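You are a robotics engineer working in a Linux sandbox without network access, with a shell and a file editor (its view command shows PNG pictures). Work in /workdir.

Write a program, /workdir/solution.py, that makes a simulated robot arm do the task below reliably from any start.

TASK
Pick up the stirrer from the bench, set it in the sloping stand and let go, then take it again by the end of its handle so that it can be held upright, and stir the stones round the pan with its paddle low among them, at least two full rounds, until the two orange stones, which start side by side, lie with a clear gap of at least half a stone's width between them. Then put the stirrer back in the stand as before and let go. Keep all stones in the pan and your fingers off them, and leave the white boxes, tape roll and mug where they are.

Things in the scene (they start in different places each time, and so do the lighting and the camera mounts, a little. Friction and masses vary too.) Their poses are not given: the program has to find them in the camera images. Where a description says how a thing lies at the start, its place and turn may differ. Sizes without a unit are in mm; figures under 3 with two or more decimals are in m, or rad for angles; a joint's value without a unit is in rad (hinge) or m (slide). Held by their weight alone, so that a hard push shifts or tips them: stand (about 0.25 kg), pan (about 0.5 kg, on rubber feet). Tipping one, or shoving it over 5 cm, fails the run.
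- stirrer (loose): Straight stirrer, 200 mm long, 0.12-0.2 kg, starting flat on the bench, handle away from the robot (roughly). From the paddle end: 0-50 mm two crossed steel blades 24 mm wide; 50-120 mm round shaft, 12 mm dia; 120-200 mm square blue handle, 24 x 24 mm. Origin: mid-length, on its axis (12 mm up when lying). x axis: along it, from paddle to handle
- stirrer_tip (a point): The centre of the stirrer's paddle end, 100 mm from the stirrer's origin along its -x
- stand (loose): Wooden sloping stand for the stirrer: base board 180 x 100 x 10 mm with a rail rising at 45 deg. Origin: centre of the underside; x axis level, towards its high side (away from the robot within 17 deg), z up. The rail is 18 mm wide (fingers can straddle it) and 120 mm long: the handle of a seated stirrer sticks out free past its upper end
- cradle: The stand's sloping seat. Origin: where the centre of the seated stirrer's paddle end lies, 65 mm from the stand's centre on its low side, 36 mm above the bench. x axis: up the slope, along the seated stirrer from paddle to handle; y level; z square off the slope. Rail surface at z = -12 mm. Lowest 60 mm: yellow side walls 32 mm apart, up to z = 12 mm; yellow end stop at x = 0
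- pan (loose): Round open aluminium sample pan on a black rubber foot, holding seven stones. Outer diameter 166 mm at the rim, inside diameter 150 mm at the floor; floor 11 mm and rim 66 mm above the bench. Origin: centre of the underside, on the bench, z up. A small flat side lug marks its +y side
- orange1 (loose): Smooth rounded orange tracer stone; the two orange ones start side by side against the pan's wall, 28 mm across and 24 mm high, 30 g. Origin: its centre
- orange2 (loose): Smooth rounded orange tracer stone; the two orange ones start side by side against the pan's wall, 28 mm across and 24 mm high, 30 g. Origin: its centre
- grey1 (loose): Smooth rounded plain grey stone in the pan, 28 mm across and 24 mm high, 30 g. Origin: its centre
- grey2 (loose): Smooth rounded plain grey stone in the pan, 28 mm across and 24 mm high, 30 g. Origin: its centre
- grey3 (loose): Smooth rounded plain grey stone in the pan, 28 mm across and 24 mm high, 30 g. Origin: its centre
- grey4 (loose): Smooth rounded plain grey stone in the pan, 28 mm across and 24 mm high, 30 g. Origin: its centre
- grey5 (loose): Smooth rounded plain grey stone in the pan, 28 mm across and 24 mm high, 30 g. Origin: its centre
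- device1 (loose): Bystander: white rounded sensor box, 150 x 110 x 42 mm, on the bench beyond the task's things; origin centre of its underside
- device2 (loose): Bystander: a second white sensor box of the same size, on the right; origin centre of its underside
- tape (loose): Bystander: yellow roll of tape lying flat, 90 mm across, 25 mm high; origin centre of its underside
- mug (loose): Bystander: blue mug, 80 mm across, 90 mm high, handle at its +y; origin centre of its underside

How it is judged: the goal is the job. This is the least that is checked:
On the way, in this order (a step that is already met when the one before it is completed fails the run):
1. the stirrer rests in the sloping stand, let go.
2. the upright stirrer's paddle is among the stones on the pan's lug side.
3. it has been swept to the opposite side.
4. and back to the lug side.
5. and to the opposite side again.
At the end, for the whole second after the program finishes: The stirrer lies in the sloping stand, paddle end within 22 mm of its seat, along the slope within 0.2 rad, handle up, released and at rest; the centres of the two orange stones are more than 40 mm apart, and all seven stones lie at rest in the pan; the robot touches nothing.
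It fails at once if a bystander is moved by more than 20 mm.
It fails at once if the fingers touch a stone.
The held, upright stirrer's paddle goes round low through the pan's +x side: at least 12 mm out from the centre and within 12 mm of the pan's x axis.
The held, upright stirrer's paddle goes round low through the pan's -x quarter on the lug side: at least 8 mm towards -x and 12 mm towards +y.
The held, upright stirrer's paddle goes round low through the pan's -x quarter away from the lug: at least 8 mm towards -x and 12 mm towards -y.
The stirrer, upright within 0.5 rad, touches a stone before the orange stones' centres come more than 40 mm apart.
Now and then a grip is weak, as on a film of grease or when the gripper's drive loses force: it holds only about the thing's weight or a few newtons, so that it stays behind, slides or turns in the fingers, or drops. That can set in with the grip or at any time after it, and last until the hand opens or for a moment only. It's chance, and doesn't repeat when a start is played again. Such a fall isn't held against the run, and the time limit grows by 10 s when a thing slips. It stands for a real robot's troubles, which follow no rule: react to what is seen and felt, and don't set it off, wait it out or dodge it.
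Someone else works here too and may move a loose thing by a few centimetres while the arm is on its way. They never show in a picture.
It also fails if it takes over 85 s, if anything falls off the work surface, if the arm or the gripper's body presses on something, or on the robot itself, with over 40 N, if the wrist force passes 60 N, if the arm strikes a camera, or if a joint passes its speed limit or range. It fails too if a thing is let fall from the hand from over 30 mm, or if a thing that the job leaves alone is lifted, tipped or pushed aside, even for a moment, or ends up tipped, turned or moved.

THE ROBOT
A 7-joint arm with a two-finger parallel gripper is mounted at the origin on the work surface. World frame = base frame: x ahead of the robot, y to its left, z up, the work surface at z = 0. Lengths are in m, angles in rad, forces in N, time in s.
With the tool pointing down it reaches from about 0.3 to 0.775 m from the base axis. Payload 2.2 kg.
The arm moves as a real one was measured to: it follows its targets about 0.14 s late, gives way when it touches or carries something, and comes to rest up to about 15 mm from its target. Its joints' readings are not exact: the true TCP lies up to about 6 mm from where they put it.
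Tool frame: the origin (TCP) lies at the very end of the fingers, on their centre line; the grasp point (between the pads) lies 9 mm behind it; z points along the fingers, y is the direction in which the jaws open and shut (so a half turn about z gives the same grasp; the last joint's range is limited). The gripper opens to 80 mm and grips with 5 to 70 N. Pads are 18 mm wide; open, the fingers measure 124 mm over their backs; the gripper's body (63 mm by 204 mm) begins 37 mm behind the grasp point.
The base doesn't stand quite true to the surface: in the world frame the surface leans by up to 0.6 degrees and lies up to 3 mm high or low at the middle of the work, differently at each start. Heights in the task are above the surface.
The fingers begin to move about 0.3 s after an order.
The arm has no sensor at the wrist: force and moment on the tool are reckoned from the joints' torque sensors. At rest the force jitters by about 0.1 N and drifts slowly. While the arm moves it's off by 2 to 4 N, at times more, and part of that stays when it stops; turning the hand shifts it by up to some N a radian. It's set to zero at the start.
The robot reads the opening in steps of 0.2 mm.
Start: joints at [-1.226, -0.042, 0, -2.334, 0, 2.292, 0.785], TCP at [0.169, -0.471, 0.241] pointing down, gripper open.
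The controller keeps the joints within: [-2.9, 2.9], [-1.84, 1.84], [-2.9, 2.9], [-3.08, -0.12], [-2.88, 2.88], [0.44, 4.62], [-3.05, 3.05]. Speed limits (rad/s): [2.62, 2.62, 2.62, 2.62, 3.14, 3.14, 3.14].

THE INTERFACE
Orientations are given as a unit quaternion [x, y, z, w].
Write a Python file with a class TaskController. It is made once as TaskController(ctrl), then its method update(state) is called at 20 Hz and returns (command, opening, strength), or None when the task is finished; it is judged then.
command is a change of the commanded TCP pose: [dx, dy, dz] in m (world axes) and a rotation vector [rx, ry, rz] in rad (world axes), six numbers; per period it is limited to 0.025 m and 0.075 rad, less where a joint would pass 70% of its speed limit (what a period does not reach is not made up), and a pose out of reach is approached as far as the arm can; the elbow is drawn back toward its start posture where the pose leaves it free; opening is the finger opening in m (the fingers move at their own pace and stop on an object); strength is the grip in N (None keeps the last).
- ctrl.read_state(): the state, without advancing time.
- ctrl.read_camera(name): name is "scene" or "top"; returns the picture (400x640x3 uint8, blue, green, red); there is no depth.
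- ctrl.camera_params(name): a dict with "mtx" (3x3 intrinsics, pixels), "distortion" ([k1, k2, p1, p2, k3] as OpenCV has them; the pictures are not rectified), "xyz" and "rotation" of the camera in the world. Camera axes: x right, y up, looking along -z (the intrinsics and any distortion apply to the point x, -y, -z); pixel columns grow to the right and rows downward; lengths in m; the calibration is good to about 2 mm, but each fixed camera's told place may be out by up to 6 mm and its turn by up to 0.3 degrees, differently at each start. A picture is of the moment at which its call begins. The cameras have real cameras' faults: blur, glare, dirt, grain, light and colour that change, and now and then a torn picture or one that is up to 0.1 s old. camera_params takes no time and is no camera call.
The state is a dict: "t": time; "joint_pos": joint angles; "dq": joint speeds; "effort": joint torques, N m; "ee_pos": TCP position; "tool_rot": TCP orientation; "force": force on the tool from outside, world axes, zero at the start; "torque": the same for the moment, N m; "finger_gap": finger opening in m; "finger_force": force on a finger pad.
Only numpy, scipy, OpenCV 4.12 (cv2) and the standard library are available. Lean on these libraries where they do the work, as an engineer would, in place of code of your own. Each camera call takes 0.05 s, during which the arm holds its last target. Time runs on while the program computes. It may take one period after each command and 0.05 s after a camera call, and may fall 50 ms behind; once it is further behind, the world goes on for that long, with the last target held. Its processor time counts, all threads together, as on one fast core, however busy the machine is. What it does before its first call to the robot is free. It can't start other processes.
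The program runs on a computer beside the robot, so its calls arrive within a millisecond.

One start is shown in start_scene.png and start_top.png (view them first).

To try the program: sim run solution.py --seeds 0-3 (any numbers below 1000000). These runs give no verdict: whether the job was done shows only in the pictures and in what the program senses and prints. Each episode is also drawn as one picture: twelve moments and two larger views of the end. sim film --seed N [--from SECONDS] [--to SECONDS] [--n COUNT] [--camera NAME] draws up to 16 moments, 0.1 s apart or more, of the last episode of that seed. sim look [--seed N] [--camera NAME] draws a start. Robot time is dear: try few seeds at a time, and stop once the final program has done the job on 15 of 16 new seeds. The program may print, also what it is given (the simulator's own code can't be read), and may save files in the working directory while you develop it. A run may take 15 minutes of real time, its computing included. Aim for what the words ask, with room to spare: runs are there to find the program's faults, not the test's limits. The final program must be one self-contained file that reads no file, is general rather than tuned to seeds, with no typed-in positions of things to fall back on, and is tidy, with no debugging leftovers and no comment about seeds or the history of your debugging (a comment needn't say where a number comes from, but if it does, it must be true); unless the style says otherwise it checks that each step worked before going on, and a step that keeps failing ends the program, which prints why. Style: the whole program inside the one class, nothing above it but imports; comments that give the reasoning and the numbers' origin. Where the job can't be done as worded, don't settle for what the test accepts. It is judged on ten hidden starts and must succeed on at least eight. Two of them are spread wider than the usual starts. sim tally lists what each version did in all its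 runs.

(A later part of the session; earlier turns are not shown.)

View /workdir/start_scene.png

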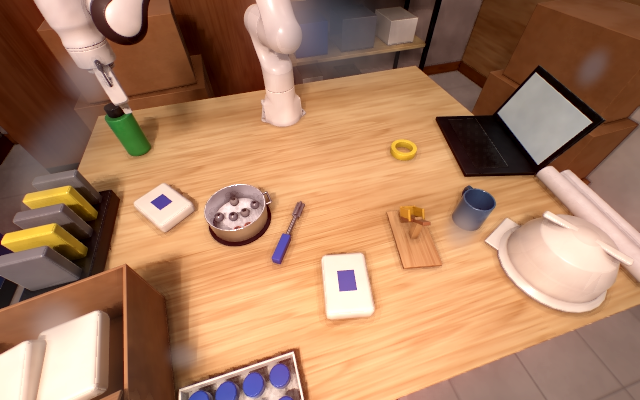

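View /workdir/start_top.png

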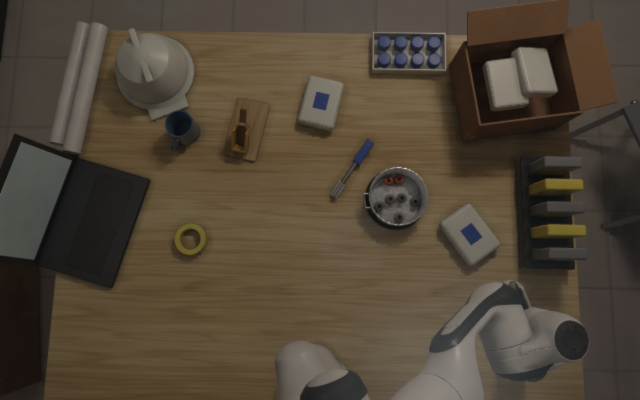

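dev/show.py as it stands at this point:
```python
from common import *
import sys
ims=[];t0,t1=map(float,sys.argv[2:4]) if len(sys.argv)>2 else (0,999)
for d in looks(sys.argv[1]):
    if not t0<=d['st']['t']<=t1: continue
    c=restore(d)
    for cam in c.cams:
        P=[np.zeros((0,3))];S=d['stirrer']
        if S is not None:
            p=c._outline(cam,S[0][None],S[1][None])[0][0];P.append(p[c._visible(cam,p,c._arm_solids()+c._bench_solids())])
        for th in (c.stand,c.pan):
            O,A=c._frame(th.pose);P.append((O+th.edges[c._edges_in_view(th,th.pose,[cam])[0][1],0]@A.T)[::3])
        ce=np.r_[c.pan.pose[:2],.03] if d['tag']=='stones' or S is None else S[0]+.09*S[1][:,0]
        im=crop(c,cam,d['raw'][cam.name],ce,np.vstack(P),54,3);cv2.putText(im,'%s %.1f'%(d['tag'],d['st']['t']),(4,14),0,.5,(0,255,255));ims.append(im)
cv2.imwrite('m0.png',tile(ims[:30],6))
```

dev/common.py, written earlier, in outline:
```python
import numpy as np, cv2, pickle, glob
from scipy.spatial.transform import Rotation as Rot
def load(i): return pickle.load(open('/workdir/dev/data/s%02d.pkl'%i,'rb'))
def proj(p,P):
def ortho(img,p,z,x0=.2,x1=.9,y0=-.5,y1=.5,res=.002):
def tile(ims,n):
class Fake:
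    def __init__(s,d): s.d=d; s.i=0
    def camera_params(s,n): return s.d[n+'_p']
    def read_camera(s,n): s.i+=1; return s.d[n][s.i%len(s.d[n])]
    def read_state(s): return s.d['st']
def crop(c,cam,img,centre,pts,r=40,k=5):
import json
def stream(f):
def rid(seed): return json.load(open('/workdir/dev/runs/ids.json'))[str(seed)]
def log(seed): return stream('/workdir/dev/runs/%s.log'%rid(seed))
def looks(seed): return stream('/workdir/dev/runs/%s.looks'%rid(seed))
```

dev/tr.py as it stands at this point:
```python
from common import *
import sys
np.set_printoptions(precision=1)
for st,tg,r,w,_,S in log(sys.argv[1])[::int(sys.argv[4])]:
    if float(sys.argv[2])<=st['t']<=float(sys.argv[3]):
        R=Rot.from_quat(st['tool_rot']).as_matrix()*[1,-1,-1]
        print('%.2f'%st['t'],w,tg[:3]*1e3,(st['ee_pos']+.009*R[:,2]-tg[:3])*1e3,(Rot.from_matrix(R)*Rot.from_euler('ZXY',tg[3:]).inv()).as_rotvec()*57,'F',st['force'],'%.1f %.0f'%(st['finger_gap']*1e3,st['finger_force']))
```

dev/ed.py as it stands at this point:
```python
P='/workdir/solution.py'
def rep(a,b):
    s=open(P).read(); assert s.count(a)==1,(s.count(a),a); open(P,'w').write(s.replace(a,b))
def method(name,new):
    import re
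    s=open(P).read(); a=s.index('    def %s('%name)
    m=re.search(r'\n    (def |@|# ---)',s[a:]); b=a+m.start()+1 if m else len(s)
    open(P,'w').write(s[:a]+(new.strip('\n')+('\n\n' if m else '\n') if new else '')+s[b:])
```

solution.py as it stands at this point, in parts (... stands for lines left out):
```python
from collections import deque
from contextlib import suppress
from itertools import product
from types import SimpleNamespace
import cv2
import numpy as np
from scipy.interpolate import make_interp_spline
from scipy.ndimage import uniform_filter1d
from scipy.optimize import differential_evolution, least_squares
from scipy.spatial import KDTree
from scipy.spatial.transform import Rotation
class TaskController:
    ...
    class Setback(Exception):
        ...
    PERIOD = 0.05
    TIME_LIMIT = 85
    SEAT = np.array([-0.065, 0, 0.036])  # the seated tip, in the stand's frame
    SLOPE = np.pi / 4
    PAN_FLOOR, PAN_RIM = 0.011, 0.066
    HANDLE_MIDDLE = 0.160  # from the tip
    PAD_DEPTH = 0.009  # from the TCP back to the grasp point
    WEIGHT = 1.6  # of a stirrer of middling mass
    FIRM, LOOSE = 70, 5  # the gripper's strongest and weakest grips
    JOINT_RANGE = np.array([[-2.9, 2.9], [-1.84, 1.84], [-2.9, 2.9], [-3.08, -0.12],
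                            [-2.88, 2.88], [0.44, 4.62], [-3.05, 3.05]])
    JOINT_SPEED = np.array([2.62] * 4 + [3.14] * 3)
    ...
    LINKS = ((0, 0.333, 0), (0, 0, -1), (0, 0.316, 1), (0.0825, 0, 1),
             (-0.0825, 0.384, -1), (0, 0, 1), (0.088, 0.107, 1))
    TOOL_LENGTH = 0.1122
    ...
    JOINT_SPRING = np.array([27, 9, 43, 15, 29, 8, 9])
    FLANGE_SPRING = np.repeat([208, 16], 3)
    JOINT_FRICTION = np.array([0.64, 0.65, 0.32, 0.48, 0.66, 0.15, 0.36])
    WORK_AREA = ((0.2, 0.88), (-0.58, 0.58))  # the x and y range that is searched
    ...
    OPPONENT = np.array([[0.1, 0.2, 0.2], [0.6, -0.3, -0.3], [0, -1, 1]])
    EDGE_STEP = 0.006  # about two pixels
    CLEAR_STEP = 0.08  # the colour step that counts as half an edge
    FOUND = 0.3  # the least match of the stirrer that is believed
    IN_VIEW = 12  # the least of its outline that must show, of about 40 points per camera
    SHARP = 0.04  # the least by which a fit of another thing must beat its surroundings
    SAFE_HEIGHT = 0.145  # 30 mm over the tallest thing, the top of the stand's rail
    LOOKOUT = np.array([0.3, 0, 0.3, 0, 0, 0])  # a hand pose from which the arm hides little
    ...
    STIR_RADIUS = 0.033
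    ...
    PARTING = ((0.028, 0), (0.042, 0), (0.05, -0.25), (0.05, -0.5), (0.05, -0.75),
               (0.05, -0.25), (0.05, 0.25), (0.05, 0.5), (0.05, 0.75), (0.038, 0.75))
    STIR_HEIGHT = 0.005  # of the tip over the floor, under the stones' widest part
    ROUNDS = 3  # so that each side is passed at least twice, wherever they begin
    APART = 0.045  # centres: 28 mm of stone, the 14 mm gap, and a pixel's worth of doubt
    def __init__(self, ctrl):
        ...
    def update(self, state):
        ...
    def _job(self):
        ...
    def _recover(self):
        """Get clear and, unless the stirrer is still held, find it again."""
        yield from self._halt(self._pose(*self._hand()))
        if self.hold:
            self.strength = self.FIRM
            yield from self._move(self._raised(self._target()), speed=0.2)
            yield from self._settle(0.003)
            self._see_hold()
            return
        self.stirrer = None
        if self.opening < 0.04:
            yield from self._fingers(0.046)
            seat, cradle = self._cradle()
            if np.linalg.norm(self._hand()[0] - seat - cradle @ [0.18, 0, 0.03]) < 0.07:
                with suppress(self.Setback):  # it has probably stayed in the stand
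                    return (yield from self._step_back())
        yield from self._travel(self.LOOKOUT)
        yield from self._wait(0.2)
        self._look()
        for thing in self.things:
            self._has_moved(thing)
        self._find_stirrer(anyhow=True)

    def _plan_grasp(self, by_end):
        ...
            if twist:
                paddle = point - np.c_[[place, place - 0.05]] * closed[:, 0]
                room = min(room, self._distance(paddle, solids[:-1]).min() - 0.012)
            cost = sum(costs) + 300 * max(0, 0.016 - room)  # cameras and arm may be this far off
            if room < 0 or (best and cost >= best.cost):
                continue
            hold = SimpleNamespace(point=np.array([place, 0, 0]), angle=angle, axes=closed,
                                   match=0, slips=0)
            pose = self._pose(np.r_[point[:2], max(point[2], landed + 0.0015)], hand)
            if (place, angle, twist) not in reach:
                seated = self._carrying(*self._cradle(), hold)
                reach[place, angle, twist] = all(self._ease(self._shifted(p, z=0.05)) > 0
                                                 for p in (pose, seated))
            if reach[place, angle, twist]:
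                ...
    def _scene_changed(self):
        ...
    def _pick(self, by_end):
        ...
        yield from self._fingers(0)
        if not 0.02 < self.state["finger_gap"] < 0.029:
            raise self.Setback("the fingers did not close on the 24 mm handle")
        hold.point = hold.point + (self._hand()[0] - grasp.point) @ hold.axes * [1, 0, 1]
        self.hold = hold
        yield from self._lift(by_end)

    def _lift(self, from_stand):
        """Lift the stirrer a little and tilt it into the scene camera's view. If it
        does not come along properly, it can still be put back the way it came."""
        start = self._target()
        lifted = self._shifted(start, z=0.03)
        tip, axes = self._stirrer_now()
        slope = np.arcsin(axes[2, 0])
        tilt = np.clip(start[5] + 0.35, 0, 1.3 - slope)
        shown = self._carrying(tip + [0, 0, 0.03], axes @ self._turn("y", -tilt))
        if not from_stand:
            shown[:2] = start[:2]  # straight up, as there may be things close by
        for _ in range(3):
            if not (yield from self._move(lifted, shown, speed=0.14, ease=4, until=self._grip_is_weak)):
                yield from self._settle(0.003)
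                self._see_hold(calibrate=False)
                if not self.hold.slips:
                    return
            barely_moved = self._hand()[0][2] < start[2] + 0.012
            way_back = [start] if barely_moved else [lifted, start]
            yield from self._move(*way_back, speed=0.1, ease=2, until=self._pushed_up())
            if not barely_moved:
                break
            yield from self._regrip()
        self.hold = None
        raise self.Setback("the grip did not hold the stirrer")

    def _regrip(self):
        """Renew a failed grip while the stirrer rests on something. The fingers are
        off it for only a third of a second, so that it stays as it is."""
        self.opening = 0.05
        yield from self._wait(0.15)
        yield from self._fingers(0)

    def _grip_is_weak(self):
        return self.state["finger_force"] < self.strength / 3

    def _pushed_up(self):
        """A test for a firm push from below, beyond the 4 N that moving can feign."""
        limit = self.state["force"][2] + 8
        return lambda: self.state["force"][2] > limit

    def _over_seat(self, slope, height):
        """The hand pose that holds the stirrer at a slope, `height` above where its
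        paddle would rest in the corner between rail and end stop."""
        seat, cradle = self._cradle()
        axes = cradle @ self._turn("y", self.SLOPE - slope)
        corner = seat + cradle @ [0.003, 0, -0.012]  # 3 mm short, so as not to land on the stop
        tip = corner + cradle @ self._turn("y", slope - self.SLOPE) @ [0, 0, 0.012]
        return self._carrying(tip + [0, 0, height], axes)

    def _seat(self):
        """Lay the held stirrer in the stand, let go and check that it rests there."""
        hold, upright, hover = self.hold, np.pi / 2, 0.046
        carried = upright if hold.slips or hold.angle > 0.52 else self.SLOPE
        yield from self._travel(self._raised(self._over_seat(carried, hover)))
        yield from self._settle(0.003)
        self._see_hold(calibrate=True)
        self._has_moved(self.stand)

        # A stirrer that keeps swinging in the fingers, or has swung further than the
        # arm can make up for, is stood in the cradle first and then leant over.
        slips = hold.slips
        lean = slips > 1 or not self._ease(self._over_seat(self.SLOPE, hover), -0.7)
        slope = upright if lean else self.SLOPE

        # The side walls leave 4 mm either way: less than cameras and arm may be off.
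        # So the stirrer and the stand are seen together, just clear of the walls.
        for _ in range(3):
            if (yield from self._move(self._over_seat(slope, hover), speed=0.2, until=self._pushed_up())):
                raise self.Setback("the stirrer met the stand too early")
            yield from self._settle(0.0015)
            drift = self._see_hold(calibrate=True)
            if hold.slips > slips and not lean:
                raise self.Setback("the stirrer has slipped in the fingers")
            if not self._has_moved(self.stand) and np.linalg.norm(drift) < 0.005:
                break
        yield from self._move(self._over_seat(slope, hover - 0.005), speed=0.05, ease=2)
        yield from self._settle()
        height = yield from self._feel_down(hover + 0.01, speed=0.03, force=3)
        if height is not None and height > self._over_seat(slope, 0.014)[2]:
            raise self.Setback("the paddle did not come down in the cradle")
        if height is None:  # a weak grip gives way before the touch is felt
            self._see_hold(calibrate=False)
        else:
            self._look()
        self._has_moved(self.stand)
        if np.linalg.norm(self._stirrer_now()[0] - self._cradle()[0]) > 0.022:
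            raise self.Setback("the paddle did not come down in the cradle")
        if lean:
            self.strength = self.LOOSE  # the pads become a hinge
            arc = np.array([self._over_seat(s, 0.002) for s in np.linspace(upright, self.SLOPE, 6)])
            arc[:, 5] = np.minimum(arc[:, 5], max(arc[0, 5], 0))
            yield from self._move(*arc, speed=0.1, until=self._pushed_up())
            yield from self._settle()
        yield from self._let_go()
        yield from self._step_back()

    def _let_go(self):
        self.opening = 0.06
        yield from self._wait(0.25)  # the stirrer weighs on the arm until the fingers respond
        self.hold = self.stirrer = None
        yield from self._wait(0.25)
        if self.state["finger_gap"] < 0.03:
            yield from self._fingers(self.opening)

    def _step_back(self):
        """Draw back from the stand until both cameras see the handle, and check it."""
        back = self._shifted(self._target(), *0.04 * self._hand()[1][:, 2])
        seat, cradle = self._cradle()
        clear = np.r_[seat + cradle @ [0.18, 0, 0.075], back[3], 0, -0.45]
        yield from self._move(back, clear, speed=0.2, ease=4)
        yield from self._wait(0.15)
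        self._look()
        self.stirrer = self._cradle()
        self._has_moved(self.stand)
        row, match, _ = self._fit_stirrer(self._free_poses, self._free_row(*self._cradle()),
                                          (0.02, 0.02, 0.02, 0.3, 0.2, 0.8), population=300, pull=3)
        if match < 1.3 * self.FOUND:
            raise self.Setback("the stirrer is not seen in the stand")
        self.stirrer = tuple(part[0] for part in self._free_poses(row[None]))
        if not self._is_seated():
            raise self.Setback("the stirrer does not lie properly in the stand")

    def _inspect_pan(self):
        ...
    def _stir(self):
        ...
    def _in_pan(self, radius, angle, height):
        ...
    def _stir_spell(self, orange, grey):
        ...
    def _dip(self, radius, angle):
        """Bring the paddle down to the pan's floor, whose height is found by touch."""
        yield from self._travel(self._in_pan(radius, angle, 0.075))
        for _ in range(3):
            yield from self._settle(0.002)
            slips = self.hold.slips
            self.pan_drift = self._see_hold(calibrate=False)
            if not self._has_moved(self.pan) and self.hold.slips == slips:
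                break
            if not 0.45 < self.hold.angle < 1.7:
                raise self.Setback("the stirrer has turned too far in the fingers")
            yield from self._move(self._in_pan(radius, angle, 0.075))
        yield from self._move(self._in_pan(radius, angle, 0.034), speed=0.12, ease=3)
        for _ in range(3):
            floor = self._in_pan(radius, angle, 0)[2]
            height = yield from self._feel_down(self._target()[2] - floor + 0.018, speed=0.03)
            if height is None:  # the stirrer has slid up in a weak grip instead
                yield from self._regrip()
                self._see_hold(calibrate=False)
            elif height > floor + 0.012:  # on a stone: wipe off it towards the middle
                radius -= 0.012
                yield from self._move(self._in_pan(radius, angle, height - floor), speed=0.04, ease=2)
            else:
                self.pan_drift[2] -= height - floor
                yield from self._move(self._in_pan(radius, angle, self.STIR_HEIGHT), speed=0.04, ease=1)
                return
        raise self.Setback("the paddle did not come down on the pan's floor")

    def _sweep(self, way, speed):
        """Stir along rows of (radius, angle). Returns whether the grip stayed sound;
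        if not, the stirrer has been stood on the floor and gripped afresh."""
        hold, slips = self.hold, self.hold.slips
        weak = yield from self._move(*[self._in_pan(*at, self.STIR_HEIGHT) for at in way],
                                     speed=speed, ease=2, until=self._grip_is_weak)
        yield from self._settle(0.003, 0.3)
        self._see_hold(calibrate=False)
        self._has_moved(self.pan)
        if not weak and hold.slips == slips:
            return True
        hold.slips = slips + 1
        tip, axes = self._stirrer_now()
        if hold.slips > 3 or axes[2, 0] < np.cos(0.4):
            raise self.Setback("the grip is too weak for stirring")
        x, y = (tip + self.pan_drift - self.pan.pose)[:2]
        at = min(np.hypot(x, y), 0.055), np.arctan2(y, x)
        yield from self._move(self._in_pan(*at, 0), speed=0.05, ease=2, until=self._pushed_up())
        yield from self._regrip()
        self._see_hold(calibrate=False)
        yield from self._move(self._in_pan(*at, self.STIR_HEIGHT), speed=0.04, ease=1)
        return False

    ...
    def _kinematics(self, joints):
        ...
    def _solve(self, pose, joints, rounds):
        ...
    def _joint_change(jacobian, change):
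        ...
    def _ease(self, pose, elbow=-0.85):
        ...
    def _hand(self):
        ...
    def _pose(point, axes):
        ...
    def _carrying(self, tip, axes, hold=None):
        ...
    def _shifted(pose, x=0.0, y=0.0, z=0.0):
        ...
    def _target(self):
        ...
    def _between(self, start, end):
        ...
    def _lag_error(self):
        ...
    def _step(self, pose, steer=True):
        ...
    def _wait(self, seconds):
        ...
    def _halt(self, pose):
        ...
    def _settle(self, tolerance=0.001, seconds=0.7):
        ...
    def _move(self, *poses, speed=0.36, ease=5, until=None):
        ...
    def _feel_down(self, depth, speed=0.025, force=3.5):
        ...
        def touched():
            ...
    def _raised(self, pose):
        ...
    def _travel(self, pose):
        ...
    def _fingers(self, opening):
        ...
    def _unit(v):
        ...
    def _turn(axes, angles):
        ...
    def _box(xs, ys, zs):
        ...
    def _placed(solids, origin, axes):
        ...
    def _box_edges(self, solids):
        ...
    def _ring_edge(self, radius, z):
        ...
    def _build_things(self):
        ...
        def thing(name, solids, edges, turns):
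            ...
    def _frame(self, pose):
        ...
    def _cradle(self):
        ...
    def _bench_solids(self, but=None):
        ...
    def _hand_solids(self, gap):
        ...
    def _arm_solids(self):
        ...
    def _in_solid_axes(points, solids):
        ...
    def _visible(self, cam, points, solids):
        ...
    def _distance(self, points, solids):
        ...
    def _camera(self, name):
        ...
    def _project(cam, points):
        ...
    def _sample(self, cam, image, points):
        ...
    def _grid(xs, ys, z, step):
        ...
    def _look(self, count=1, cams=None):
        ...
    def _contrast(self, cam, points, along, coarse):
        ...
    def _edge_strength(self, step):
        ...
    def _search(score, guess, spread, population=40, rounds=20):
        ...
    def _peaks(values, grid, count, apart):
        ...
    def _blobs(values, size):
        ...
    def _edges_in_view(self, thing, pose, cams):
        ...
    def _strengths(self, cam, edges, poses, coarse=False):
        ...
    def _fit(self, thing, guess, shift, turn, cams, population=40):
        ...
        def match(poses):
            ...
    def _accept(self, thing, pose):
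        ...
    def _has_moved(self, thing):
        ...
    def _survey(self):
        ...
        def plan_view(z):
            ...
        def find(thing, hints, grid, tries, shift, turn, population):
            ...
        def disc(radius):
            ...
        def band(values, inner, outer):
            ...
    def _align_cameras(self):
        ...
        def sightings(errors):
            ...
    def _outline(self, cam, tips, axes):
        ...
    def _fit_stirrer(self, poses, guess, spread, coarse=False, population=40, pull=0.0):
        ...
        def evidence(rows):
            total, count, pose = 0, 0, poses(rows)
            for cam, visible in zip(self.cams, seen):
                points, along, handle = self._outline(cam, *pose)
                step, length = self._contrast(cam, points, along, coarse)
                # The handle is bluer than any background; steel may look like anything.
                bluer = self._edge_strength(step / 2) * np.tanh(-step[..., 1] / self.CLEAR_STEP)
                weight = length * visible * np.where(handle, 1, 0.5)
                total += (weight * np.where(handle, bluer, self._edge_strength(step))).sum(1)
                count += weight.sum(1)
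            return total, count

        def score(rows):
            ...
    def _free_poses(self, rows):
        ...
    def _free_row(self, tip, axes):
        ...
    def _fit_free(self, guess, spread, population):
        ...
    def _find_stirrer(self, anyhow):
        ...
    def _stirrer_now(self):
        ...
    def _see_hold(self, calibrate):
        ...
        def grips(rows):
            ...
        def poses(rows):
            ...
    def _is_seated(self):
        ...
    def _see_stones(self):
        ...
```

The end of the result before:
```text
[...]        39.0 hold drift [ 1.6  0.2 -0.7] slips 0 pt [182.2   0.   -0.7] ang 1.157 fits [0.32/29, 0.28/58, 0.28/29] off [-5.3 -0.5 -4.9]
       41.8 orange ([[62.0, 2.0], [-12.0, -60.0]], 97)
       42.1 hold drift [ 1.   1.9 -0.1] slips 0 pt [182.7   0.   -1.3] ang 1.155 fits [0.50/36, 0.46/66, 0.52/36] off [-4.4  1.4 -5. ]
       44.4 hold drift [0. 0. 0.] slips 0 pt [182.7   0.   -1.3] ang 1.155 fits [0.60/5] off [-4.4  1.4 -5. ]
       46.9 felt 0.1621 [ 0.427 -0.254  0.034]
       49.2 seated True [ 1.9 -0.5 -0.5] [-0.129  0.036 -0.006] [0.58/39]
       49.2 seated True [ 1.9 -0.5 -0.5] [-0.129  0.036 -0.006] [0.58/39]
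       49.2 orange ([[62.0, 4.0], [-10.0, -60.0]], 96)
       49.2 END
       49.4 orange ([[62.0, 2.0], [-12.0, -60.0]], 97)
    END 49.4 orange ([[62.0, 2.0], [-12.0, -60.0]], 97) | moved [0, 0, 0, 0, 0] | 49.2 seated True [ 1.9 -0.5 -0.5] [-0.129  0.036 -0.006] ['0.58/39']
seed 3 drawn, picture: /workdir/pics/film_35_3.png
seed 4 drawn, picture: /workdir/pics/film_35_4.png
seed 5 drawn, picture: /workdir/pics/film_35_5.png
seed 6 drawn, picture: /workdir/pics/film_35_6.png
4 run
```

```bash
cd /workdir/dev; python3 show.py 4 9 25; cp m0.png a.png; python3 show.py 6 29 35; cp m0.png b.png; python3 show.py 3 20 28.5;  python3 -c "
from common import *
cv2.imwrite('m0.png',np.vstack([cv2.imread(f) for f in('a.png','b.png','m0.png')]))"; python3 tr.py 3 20.6 24 2; python3 tr.py 4 21 23.2 2
```

View /workdir/dev/m0.png

```text
20.68 pick/fingers/wait [660.6 304.8 164.7] [-0.2  1.6 -0.3] [ 0.2  0.  -0.2] F [-1.1 -0.2 -0.8] 49.2 0
20.78 pick/fingers/wait [660.6 304.8 164.7] [-0.2  1.7 -0.3] [ 0.2  0.  -0.2] F [-1.2 -0.3 -0.8] 39.3 0
20.88 pick/fingers/wait [660.6 304.8 164.7] [-0.2  1.7 -0.3] [ 0.2  0.1 -0.2] F [-1.  -0.4 -0.6] 29.4 0
20.98 pick/fingers/wait [660.6 304.8 164.7] [-0.1  1.6 -0.3] [ 0.2  0.1 -0.2] F [-1.5 -0.2 -1.1] 23.8 69
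21.08 pick/fingers/wait [660.6 304.8 164.7] [-0.1  1.6 -0.3] [ 0.2  0.1 -0.2] F [-1.4 -0.3 -1.1] 23.8 69
21.18 pick/lift/move [660.6 304.8 165.1] [-0.1  1.6 -0.7] [ 0.2  0.1 -0.2] F [-1.5 -0.1 -1.1] 23.8 69
21.28 pick/lift/move [660.6 304.8 169. ] [ 0.3  0.9 -4. ] [ 0.1 -0.1 -0.2] F [-2.2 -0.1 -1.8] 23.8 69
21.38 pick/lift/move [660.3 304.8 179. ] [  0.6   0.5 -11.9] [ 0.1  0.  -0.1] F [-0.9 -0.4 -3.2] 23.8 69
21.48 pick/lift/move [657.5 304.8 190.9] [  3.4   0.4 -19.6] [ 0.1  1.  -0.1] F [-1.5 -0.6 -4.1] 23.8 69
21.58 pick/lift/move [651.7 304.8 198.3] [ 10.4   0.9 -18.7] [ 0.1  2.5 -0. ] F [-1.3 -0.8 -4.2] 23.8 69
21.68 pick/lift/move [645.2 304.8 203.5] [ 17.8   1.7 -12.9] [ 0.3  3.5 -0.1] F [-0.7 -0.5 -3.5] 23.8 69
21.78 pick/lift/move [637.5 304.8 208.2] [23.9  2.9 -7.6] [ 0.6  4.3 -0.3] F [ 0.3 -0.4 -2.3] 23.8 69
21.88 pick/lift/move [628.7 304.9 213.3] [27.   4.1 -5.9] [ 0.5  5.2 -0.2] F [ 0.8 -0.3 -2.3] 23.8 69
21.98 pick/lift/move [618.9 304.9 219.1] [28.5  5.8 -8. ] [ 0.4  5.9 -0.2] F [ 0.5 -0.2 -3.2] 23.8 69
22.08 pick/lift/move [607.8 304.9 225.6] [ 29.3   6.3 -11.1] [ 0.1  6.5 -0. ] F [ 0.1 -0.5 -4.2] 23.8 30
22.18 pick/lift/move [608.9 304.9 225. ] [15.9  6.  -4.5] [ 0.3  2.6 -0.2] F [ 0.3 -0.7 -3.4] 23.5 70
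22.28 pick/lift/move [616.4 304.9 220.6] [-5.8  3.6  6.5] [ 0.7 -1.6  0.2] F [-1.7  1.2 -2.4] 23.5 70
22.38 pick/lift/move [625.1 304.9 215.5] [-19.6  -1.2  15.1] [ 0.5 -4.4 -0. ] F [-1.7  0.8 -1.4] 23.5 70
22.48 pick/lift/move [633.7 304.9 210.4] [-25.   -4.   17.5] [ 0.  -5.9 -0.4] F [-3.7 -0.1 -1.1] 23.5 70
22.58 pick/lift/move [642.2 304.8 205.4] [-25.5  -4.   16.1] [-0.2 -5.6 -0.5] F [-3.1 -0.6 -1.9] 23.5 70
22.68 pick/lift/move [649.8 304.8 201. ] [-20.5  -3.5  12.8] [-0.2 -5.1 -0.4] F [-2.2 -0.8 -0.7] 23.5 70
22.78 pick/lift/move [656.3 304.8 196.9] [-17.8  -3.4   9.4] [-0.2 -4.1 -0.5] F [-2.  -0.  -0.8] 23.5 70
22.88 pick/lift/move [660.4 304.8 189.4] [-15.5  -3.3  12.2] [-0.2 -2.8 -0.5] F [-2.5 -0.2 -1.7] 23.5 70
22.98 pick/lift/move [660.6 304.8 179.5] [-9.  -3.2 18.7] [-0.4 -1.1 -0.4] F [-1.9 -0.8  0.5] 23.5 70
23.08 pick/lift/move [660.6 304.8 169.8] [-3.3 -2.3 21.5] [-0.4 -0.3 -0.3] F [-2.  -1.   2.6] 23.5 70
23.18 recover/halt [660.6 304.5 181.3] [0. 0. 0.] [ 0. -0. -0.] F [ 3.3  0.1 11.2] 23.5 70
23.28 recover/fingers/wait [660.6 304.5 181.3] [ 1.1 -0.6 -0.5] [ 0.   0.  -0.2] F [-2.4  0.5  2.3] 23.5 70
23.38 recover/fingers/wait [660.6 304.5 181.3] [ 0.5 -0.3  0.3] [ 0.   0.1 -0.2] F [-0.3 -0.3  1.1] 23.5 70
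23.48 recover/fingers/wait [660.6 304.5 181.3] [ 0.5 -0.3  0.3] [ 0.   0.1 -0.2] F [-0.6 -0.3  1. ] 23.5 70
23.58 recover/fingers/wait [660.6 304.5 181.3] [ 0.6 -0.3  0.2] [ 0.   0.1 -0.2] F [ 0.2 -0.2 -1.4] 25.7 0
23.68 recover/fingers/wait [660.6 304.5 181.3] [ 0.8 -0.2 -0.3] [ 0.1  0.  -0.2] F [-0.   0.2 -1.2] 34.3 0
23.78 recover/fingers/wait [660.6 304.5 181.3] [ 0.8 -0.2 -0.7] [ 0.1  0.  -0.2] F [-0.3  0.3 -1. ] 43.4 0
23.88 recover/fingers/wait [660.6 304.5 181.3] [ 0.8 -0.2 -0.8] [ 0.1  0.  -0.2] F [-0.3  0.2 -0.7] 45.8 0
23.98 recover/fingers/wait [660.6 304.5 181.3] [ 0.7 -0.2 -0.9] [ 0.1  0.  -0.2] F [-0.3  0.2 -0.7] 46.0 0
21.05 pick/settle [ 612.6 -363.2  169.8] [-0.  -0.5 -1.9] [-0.1  0.2  0.1] F [ 2.6 -0.2  0.8] 60.0 0
21.15 pick/fingers/wait [ 612.6 -363.2  169.8] [ 0.2 -0.7 -0.6] [-0.1  0.1  0. ] F [ 1.9 -0.   0.9] 60.0 0
21.25 pick/fingers/wait [ 612.6 -363.2  169.8] [ 0.3 -0.9 -0. ] [-0.2  0.1  0. ] F [ 2.  -0.1  0.5] 60.0 0
21.35 pick/fingers/wait [ 612.6 -363.2  169.8] [ 0.2 -0.9 -0. ] [-0.3  0.1  0.1] F [ 1.9 -0.1  0.3] 60.0 0
21.45 pick/fingers/wait [ 612.6 -363.2  169.8] [ 0.4 -0.7  0. ] [-0.4  0.2  0.1] F [2.  0.  0.5] 60.0 0
21.55 pick/fingers/wait [ 612.6 -363.2  169.8] [ 0.4 -0.7  0. ] [-0.4  0.2  0.1] F [2.  0.1 0.7] 53.8 0
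21.65 pick/fingers/wait [ 612.6 -363.2  169.8] [ 0.3 -0.9  0.1] [-0.5  0.2  0.1] F [2.1 0.3 0.9] 44.3 0
21.75 pick/fingers/wait [ 612.6 -363.2  169.8] [ 0.2 -1.1  0.1] [-0.5  0.2  0.1] F [2.1 0.4 1.1] 34.3 0
21.85 pick/fingers/wait [ 612.6 -363.2  169.8] [ 0.1 -1.3  0.1] [-0.6  0.3  0.1] F [2.4 0.9 2. ] 24.4 22
21.95 pick/fingers/wait [ 612.6 -363.2  169.8] [ 0.1 -1.2  0.1] [-0.6  0.3  0.1] F [2.  0.2 0.7] 23.8 68
22.05 pick/lift/move [ 612.6 -363.2  169.8] [ 0.2 -1.   0.1] [-0.5  0.2  0.1] F [3.1 0.8 1.1] 23.8 39
22.15 pick/lift/regrip/regrip/wait [ 612.6 -363.2  169.8] [ 0.5 -0.5  0.2] [-0.4  0.1  0.1] F [ 2.3 -0.2  0.4] 24.0 4
22.25 pick/lift/regrip/regrip/fingers/wait [ 612.6 -363.2  169.8] [ 0.4 -0.9  0.7] [-0.4  0.1  0.1] F [2.3 0.6 0.6] 24.0 4
22.35 pick/lift/regrip/regrip/fingers/wait [ 612.6 -363.2  169.8] [ 0.4 -0.9  0.8] [-0.4  0.1  0.1] F [2.5 0.8 0.5] 24.0 4
22.45 pick/lift/regrip/regrip/fingers/wait [ 612.6 -363.2  169.8] [ 0.4 -0.9  0.8] [-0.5  0.2  0.1] F [2.5 0.5 0.7] 26.1 0
22.55 pick/lift/regrip/regrip/fingers/wait [ 612.6 -363.2  169.8] [ 0.4 -1.1  1. ] [-0.5  0.2  0.1] F [2.5 0.4 0.7] 34.8 0
22.65 pick/lift/regrip/regrip/fingers/wait [ 612.6 -363.2  169.8] [ 0.3 -1.3  1.1] [-0.6  0.2  0.1] F [2.4 0.5 0.6] 32.4 0
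22.75 pick/lift/regrip/regrip/fingers/wait [ 612.6 -363.2  169.8] [ 0.2 -1.5  1.2] [-0.6  0.2  0.1] F [2.9 1.3 0.6] 23.5 68
22.85 pick/lift/move [ 612.6 -363.2  169.8] [ 0.2 -1.5  1.2] [-0.6  0.2  0.1] F [2.6 0.6 0.4] 23.5 70
22.95 pick/lift/move [ 612.6 -363.2  171.6] [ 0.4 -1.1 -0.6] [-0.4  0.1  0.1] F [ 1.9  0.  -0.1] 23.5 70
23.05 pick/lift/move [ 612.6 -363.2  178.6] [ 0.3 -0.6 -7.2] [-0.2  0.   0.2] F [ 2.2 -0.  -0.6] 23.5 70
23.15 pick/lift/move [ 611.5 -363.   190.2] [  1.2  -0.7 -16.9] [-0.   0.5  0.2] F [ 2.2 -0.1 -1.6] 23.5 70
```

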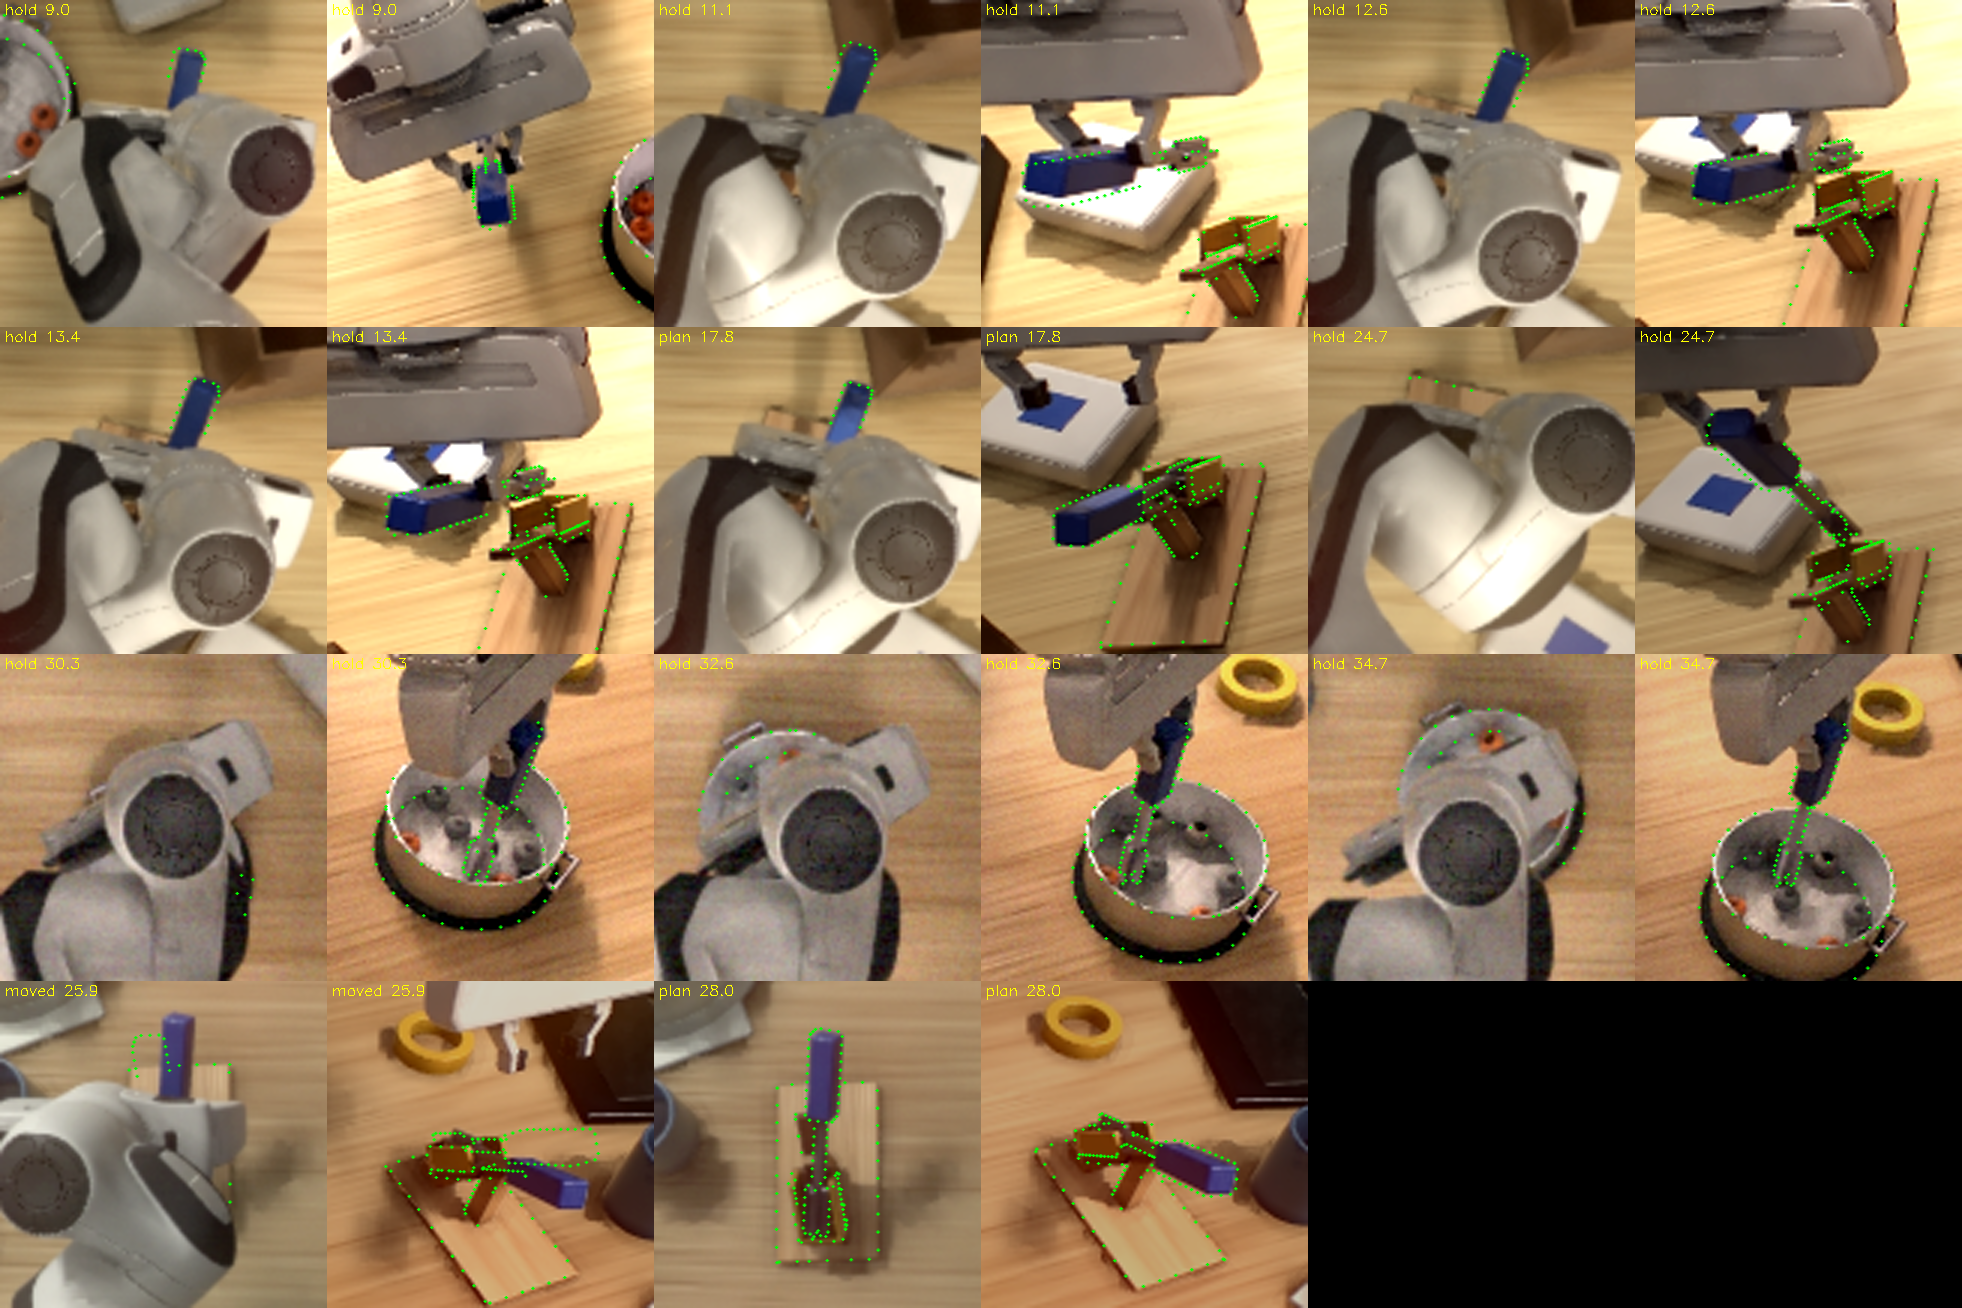

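```bash
cd /workdir/dev; mkdir -p keep; for s in 2 3 4 5 6; do cp runs/$(python3 -c "from common import *;print(rid($s))").looks keep/$s.looks; done; python3 - <<'E'
from ed import *
rep('''                # The handle is bluer than any background; steel may look like anything.
                bluer = self._edge_strength(step / 2) * np.tanh(-step[..., 1] / self.CLEAR_STEP)
''','''                # The handle is bluer or darker than any background; steel may be anything.
                bluer = self._edge_strength(step / 2) * np.tanh(-(step @ [1, 1, 0]) / self.CLEAR_STEP)
''')
rep("            self._see_hold()\n","            self._see_hold(calibrate=False)\n")
method('_lift','''
    def _lift(self, from_stand):
        """Lift the stirrer a little, tilt it into the scene camera's view, and check
        that it has come along properly."""
        def weak_at_once():
            return self._grip_is_weak() and self._hand()[0][2] < start[2] + 0.01

        start = self._target()
        lifted = self._shifted(start, z=0.03)
        tip, axes = self._stirrer_now()
        tilt = np.clip(start[5] + 0.35, 0, 1.3 - np.arcsin(axes[2, 0]))
        shown = self._carrying(tip + [0, 0, 0.03], axes @ self._turn("y", -tilt))
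        if not from_stand:
            shown[:2] = start[:2]  # straight up, as there may be things close by
        for _ in range(3):
            if not (yield from self._move(lifted, shown, speed=0.14, ease=4, until=weak_at_once)):
                break
            yield from self._move(start, speed=0.1, ease=2, until=self._pushed_up())
            yield from self._regrip()
        yield from self._settle(0.003)
        self._see_hold(calibrate=False)
        # From the stand it now hangs upright, and can be gripped afresh in the pan.
        if (self.hold.slips or self._grip_is_weak()) and not from_stand:
            self.strength = self.LOOSE  # the pads become a hinge, so that it lies down again
            yield from self._move(lifted, start, speed=0.1, until=self._pushed_up())
            self.hold = None
            raise self.Setback("the grip did not hold the stirrer")
''')
method('_over_seat','''
    def _over_seat(self, slope, height):
        """The hand pose that holds the stirrer at a slope, `height` above where its
        paddle would rest in the corner between rail and end stop."""
        seat, cradle = self._cradle()
        # Aim 4 mm short of the stop; after landing on a wall, try to either side.
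        corner = seat + cradle @ [0.004, (0, 0.003, -0.003)[self.hold.misses % 3], -0.012]
        tip = corner + cradle @ self._turn("y", slope - self.SLOPE) @ [0, 0, 0.012]
        return self._carrying(tip + [0, 0, height], cradle @ self._turn("y", self.SLOPE - slope))
''')
rep("match=0, slips=0)","match=0, slips=0, misses=0)")
method('_seat','''
    def _seat(self):
        """Lay the held stirrer in the stand, let go and check that it rests there."""
        hold, upright, hover = self.hold, np.pi / 2, 0.044

        def slope():
            """Steep enough for the scene camera to see under the hand. A stirrer that
            has slipped is kept upright, where its weight doesn't turn it."""
            return upright if hold.slips else np.clip(hold.angle + 0.15, self.SLOPE, upright)

        if np.linalg.norm((self._stirrer_now()[0] - self._cradle()[0])[:2]) > 0.03:
            yield from self._travel(self._raised(self._over_seat(slope(), hover)))
            yield from self._settle(0.003)
        self._see_hold(calibrate=False)
        self._has_moved(self.stand)

        # The side walls leave 4 mm either way: less than cameras and arm may be off.
        # So the stirrer and the stand are seen together, just clear of the walls.
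        for _ in range(3):
            if (yield from self._move(self._over_seat(slope(), hover), speed=0.2,
                                      until=self._pushed_up())):
                raise self.Setback("the stirrer met the stand too early")
            yield from self._settle(0.0015)
            slips, drift = hold.slips, self._see_hold(calibrate=True)
            if not (self._has_moved(self.stand) or hold.slips > slips or np.linalg.norm(drift) > 0.005):
                break
        yield from self._move(self._over_seat(slope(), hover - 0.005), speed=0.05, ease=2)
        yield from self._settle()
        height = yield from self._feel_down(hover + 0.01, speed=0.03, force=3)
        if height is None:  # a weak grip gives way before the touch is felt
            self._see_hold(calibrate=False)
        else:
            self._look()
        self._has_moved(self.stand)
        miss = self._hand()[0] - self._over_seat(slope(), 0)[:3]
        if np.linalg.norm(miss) > 0.013:
            hold.misses += height is not None
            raise self.Setback("the paddle did not come down in the cradle")

        if slope() > self.SLOPE + 0.02:  # lean it over on to the rail
            arc = np.array([self._over_seat(s, miss[2] + 0.002)
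                            for s in np.linspace(slope(), self.SLOPE, 6)])
            if hold.slips or not self._ease(arc[-1], -0.7):
                # The hand may not be able to turn all the way, so let the pads hinge.
                self.strength = self.LOOSE
                arc[:, 5] = np.minimum(arc[:, 5], max(arc[0, 5], 0))
            yield from self._move(*arc, speed=0.14, ease=4, until=self._pushed_up())
            yield from self._settle(0.0015)
        yield from self._let_go()
        yield from self._step_back()
''')
rep('''                self.pan_drift[2] -= height - floor
''','''                self.pan_drift[2] -= height - floor
                if self.hold.slips or self._grip_is_weak():
                    yield from self._regrip()
''')
rep('''        yield from self._wait(0.15)
        yield from self._fingers(0)
''','''        yield from self._wait(0.15)
        yield from self._fingers(0)
        self.hold.slips = 0
        self.hold.regrips += 1
        if self.hold.regrips > 3:
            raise self.Setback("the grip keeps failing")
''')
rep("slips=0, misses=0)","slips=0, regrips=0, misses=0)")
rep('''        hold, slips = self.hold, self.hold.slips
        weak =''','''        weak =''')
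rep('''        if not weak and hold.slips == slips:
            return True
        hold.slips = slips + 1
''','''        if not weak and not self.hold.slips:
            return True
''')
rep('''        if hold.slips > 3 or axes[2, 0] < np.cos(0.4):
            raise self.Setback("the grip is too weak for stirring")''','''        if axes[2, 0] < np.cos(0.4):
            raise self.Setback("the stirrer has turned too far in the fingers")''')
rep('''        yield from self._regrip()
        self._see_hold(calibrate=False)
        yield from self._move(self._in_pan(*at''','''        yield from self._regrip()
        yield from self._move(self._in_pan(*at''')
E
cat > t3.py <<'E'
from common import *
import sys
from multiprocessing import Pool
def one(a):
    f,d=a;o='%s %5.1f'%(f[5:-6],d['st']['t'])
    for da,ds in((0,0),(.15,0),(-.15,0),(.4,0),(0,.013)):
        c=restore(d);c.hold.angle-=da;c.hold.point=c.hold.point-[ds,0,0];c.hold.slips=0;c.hold.match=.6
        try: r=c._see_hold(False);o+=' | %d %.2f %5.2f %3.0f'%(c.hold.slips,c.hold.match,c.hold.angle-d['hold']['angle'],1e3*(c.hold.point-d['hold']['point'])[0])+(' %-18s'%(r*1e3).round(1) if da==ds==0 else '')
        except Exception as e: o+=' | NOT SEEN        '
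    return o
J=[(f,d) for f in sorted(glob.glob('keep/*.looks')) for d in stream(f) if d['tag']=='hold']
print('\n'.join(Pool(4).map(one,J)))
E
OMP_NUM_THREADS=1 python3 t3.py
```

```text
2   9.2 | 0 0.44 -0.01   0 [-2.8  3.   3.2]   | 0 0.35 -0.15   0 | 0 0.48  0.22   3 | 0 0.31 -0.40   0 | 0 0.38  0.01 -13
2  11.0 | 0 0.41 -0.03   0 [ 0.5 -2.4  3. ]   | 0 0.33 -0.16   0 | 0 0.34  0.15   0 | NOT SEEN         | 0 0.36 -0.02 -13
2  12.4 | 0 0.50  0.01   0 [-1.7  2.7 -0.7]   | 0 0.45 -0.14   0 | 0 0.45  0.11   0 | 0 0.38 -0.40   0 | 1 0.47  0.09   2
2  14.9 | 0 0.58  0.01   0 [-0.1  0.2 -2.2]   | 1 0.60  0.03  -0 | 0 0.55  0.14   0 | 1 0.60  0.04   1 | 0 0.54  0.01 -13
2  22.2 | 0 0.32 -0.02   0 [ 0.4 -0.2 -0.5]   | 0 0.32 -0.15   0 | NOT SEEN         | NOT SEEN         | 0 0.36  0.03 -13
2  25.3 | 0 0.48  0.02   0 [-0.  -2.7 -0.5]   | 1 0.52  0.05   1 | 0 0.45  0.10   0 | 1 0.31  0.17  41 | 1 0.52  0.05  -1
2  33.6 | 0 0.35 -0.00   0 [ 0.6 -0.6 -2.1]   | 0 0.37 -0.13   0 | 0 0.31  0.17   0 | NOT SEEN         | 0 0.36  0.02 -13
2  37.6 | 1 0.38  0.45   0 [ 1.3 -0.3 -1.6]   | 1 0.38  0.45   1 | 0 0.35  0.16   0 | 1 0.38  0.45   2 | 1 0.38  0.45   2
2  42.3 | 0 0.30  0.02   0 [ 2.7 -2.2 -1.9]   | 0 0.32 -0.14   0 | NOT SEEN         | NOT SEEN         | 0 0.32 -0.04 -13
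2  45.7 | NOT SEEN         | NOT SEEN         | NOT SEEN         | NOT SEEN         | NOT SEEN        
2  48.7 | 0 0.33  0.03   0 [3.3 5.4 0.1]      | 0 0.31 -0.14   0 | 1 0.37  0.75  -9 | 1 0.35  0.52   2 | 1 0.35  0.52  -0
2  53.1 | 1 0.34  0.71  -2 [ 1.2  0.2 -0. ]   | 0 0.33 -0.14   0 | 1 0.34  0.72  -2 | NOT SEEN         | NOT SEEN        
2  56.5 | 1 0.35  0.72  -3 [ 0.8  0.5 -0.1]   | 1 0.35  0.71  -4 | 0 0.31  0.17   0 | 1 0.35  0.72  -5 | 1 0.35  0.72  -3
2  59.8 | NOT SEEN         | 0 0.30 -0.14   0 | NOT SEEN         | NOT SEEN         | NOT SEEN        
2  62.7 | NOT SEEN         | NOT SEEN         | NOT SEEN         | NOT SEEN         | NOT SEEN        
3   9.6 | 0 0.37 -0.00   0 [-0.2 -1.9 -3.8]   | 0 0.30 -0.14   0 | 0 0.31  0.13   0 | NOT SEEN         | NOT SEEN        
3  11.3 | 0 0.57  0.00   0 [ 0.9 -2.4  1.7]   | 1 0.57  0.00  -1 | 1 0.56  0.00  -1 | 1 0.56  0.00  -1 | 0 0.52  0.00 -13
3  12.7 | 0 0.41  0.02   0 [-1.7  2.7 -1.6]   | 0 0.40 -0.14   0 | 0 0.36  0.12   0 | 1 0.42 -0.11  -3 | 1 0.41 -0.12  -2
3  34.8 | 0 0.40 -0.00   0 [-1.1 -5.6 -0. ]   | 1 0.43  0.00   3 | 0 0.38  0.14   0 | 1 0.41  0.00   5 | 1 0.44  0.00   3
3  36.2 | 0 0.53 -0.00   0 [-1.7  3.1 -2.7]   | 1 0.54 -0.00  -0 | 1 0.53 -0.00   2 | 1 0.53 -0.00   2 | 1 0.53 -0.00  -0
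3  37.6 | 0 0.38 -0.01   0 [-0.5  3.  -3.5]   | 0 0.34 -0.15   0 | 0 0.33  0.13   0 | NOT SEEN         | 0 0.35 -0.01 -13
3  47.5 | 0 0.42 -0.01   0 [ 0.1 -2.1 -0. ]   | 0 0.35 -0.13   0 | 0 0.38  0.13   0 | 0 0.33 -0.42   0 | 1 0.51  0.16 -39
3  51.1 | 0 0.45  0.02   0 [-4.6  3.5  2.6]   | 0 0.37 -0.13   0 | 1 0.40  0.03 -19 | 1 0.46  0.03  -9 | 0 0.50  0.02 -13
3  56.4 | 0 0.41  0.03   0 [-3.1  3.6  4.8]   | 0 0.40 -0.13   0 | 0 0.36  0.11   0 | 1 0.37 -0.20  25 | 0 0.44  0.01 -13
3  58.6 | 0 0.41  0.00   0 [-1.9  4.7  5.2]   | 0 0.38 -0.15   0 | 0 0.31  0.13   0 | 1 0.30  0.61 -20 | 0 0.42  0.01 -13
3  60.8 | 0 0.40 -0.00   0 [-3.4  3.7  2.1]   | 0 0.35 -0.11   0 | NOT SEEN         | NOT SEEN         | 0 0.45  0.02 -13
3  63.0 | 0 0.46  0.01   0 [-4.5  2.9  1.9]   | 0 0.35 -0.15   0 | 0 0.32  0.14   0 | 1 0.35  0.31 -27 | 0 0.48 -0.01 -13
3  65.2 | 0 0.42 -0.01   0 [-3.   3.6  4.9]   | 0 0.39 -0.15   0 | 0 0.32  0.12   0 | 1 0.34 -0.23  38 | 0 0.46 -0.01 -13
3  69.4 | 0 0.55  0.01   0 [-0.4 -2.   1. ]   | 1 0.55  0.02  -1 | 1 0.55  0.02  -1 | 1 0.55  0.01  -0 | 0 0.52  0.02 -13
3  71.7 | 1 0.40  0.02 -27 [ 0.3  1.9 -1.4]   | 1 0.41  0.02 -25 | 1 0.41  0.02 -27 | 1 0.41  0.02 -26 | 0 0.33  0.00 -13
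4   9.0 | NOT SEEN         | NOT SEEN         | NOT SEEN         | NOT SEEN         | NOT SEEN        
4  11.1 | NOT SEEN         | NOT SEEN         | NOT SEEN         | NOT SEEN         | 1 0.37  0.34   1
4  12.6 | 0 0.33  0.02   0 [4.3 1.6 1. ]      | 1 0.30  0.23  -6 | 0 0.30  0.14   0 | 1 0.30  0.22  -6 | NOT SEEN        
4  13.4 | NOT SEEN         | NOT SEEN         | 0 0.31  0.14   0 | NOT SEEN         | NOT SEEN        
4  24.7 | NOT SEEN         | NOT SEEN         | NOT SEEN         | NOT SEEN         | NOT SEEN        
4  25.9 | 0 0.31 -0.02   0 [-1.7  1.6  2.2]   | 0 0.33 -0.15   0 | NOT SEEN         | NOT SEEN         | 0 0.35 -0.02 -13
5   9.4 | 1 0.52  0.33  -9 [-2.3 -4.  -0.5]   | 1 0.52  0.33  -8 | 0 0.47  0.16   0 | 1 0.52  0.33  -8 | 1 0.52  0.33  -7
5  11.3 | 0 0.58  0.00   0 [-2.7  0.1 -0.9]   | 1 0.61 -0.02   3 | 1 0.61 -0.02   3 | 1 0.61 -0.02   1 | 1 0.61 -0.02   3
5  12.7 | 0 0.52  0.04   0 [-2.   2.1 -4. ]   | 0 0.47 -0.13   0 | 0 0.47  0.12   0 | 0 0.40 -0.39   0 | 1 0.47  0.13  -4
5  22.6 | 0 0.42  0.01   0 [-5.5  3.8  4.5]   | 0 0.45 -0.14   0 | 0 0.41  0.11   0 | 0 0.36 -0.40   0 | 0 0.45 -0.02 -13
5  25.5 | 0 0.33  0.02   0 [-3.6 -6.   0.8]   | 0 0.34 -0.14   0 | 1 0.36  0.37 -33 | 0 0.33 -0.38   0 | 0 0.34  0.00 -13
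5  31.0 | 0 0.36  0.02   0 [-3.4  6.9  8. ]   | 0 0.36 -0.15   0 | 0 0.35  0.13   0 | 1 0.35 -0.70 -27 | 1 0.41  0.47 -46
5  33.2 | 0 0.33 -0.01   0 [-3.5  5.9  6. ]   | 0 0.33 -0.16   0 | 1 0.39 -0.10 -13 | 0 0.34 -0.38   0 | NOT SEEN        
5  35.4 | NOT SEEN         | 1 0.43 -0.06 -30 | 1 0.41  0.18 -26 | 0 0.38 -0.40   0 | 1 0.48 -0.06 -30
5  37.5 | NOT SEEN         | 0 0.38 -0.17   0 | 0 0.31  0.14   0 | 0 0.35 -0.40   0 | 1 0.47 -0.00 -39
5  39.7 | 0 0.33  0.02   0 [0.1 4.  5.8]      | 0 0.35 -0.15   0 | 0 0.36  0.13   0 | 1 0.32 -0.41 -34 | 0 0.34  0.02 -13
5  42.8 | 1 0.46 -0.12   0 [3.8 0.6 1. ]      | 0 0.46 -0.12  -1 | 1 0.35  0.01 -19 | 1 0.46 -0.12  -1 | 1 0.46 -0.12  -1
5  45.0 | 0 0.60  0.00   0 [0. 0. 0.]         | 0 0.60 -0.15   0 | 0 0.60  0.15   0 | 0 0.60 -0.40   0 | 0 0.60  0.00 -13
6   9.0 | 0 0.39  0.01   0 [-4.4  2.8  3. ]   | 1 0.40  0.08   1 | 0 0.37  0.15   0 | 1 0.41  0.07   1 | 1 0.41  0.07   2
6  10.9 | 0 0.31  0.01   0 [-3.7  0.8 -0.1]   | 0 0.31 -0.07  -3 | NOT SEEN         | 1 0.30 -0.08  -2 | NOT SEEN        
6  12.5 | NOT SEEN         | NOT SEEN         | 0 0.33  0.12   0 | NOT SEEN         | NOT SEEN        
6  22.4 | NOT SEEN         | NOT SEEN         | NOT SEEN         | NOT SEEN         | NOT SEEN        
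6  25.2 | NOT SEEN         | NOT SEEN         | 0 0.32  0.15   0 | NOT SEEN         | NOT SEEN        
6  30.3 | 1 0.33 -0.35  29 [0.6 1.3 0.5]      | 1 0.34 -0.36  30 | 1 0.33 -0.36  31 | 0 0.36 -0.41   0 | 1 0.34 -0.36  30
6  32.6 | NOT SEEN         | 1 0.36 -0.28   3 | NOT SEEN         | 1 0.39 -0.21   2 | NOT SEEN        
6  34.7 | 1 0.34 -0.37   3 [0.4 1.1 0.3]      | 1 0.34 -0.37   3 | NOT SEEN         | NOT SEEN         | 1 0.33 -0.35   2
6  36.9 | 0 0.30 -0.01   0 [-7.6 -7.9  0.8]   | NOT SEEN         | NOT SEEN         | NOT SEEN         | 1 0.31  0.28   8
6  39.0 | NOT SEEN         | NOT SEEN         | NOT SEEN         | 0 0.34 -0.37   0 | NOT SEEN        
6  42.1 | 0 0.31  0.02   0 [0.3 4.  1.6]      | NOT SEEN         | NOT SEEN         | NOT SEEN         | NOT SEEN        
6  44.4 | 0 0.60  0.00   0 [0. 0. 0.]         | 0 0.60 -0.15   0 | 0 0.60  0.15   0 | 0 0.60 -0.40   0 | 0 0.60  0.00 -13
```

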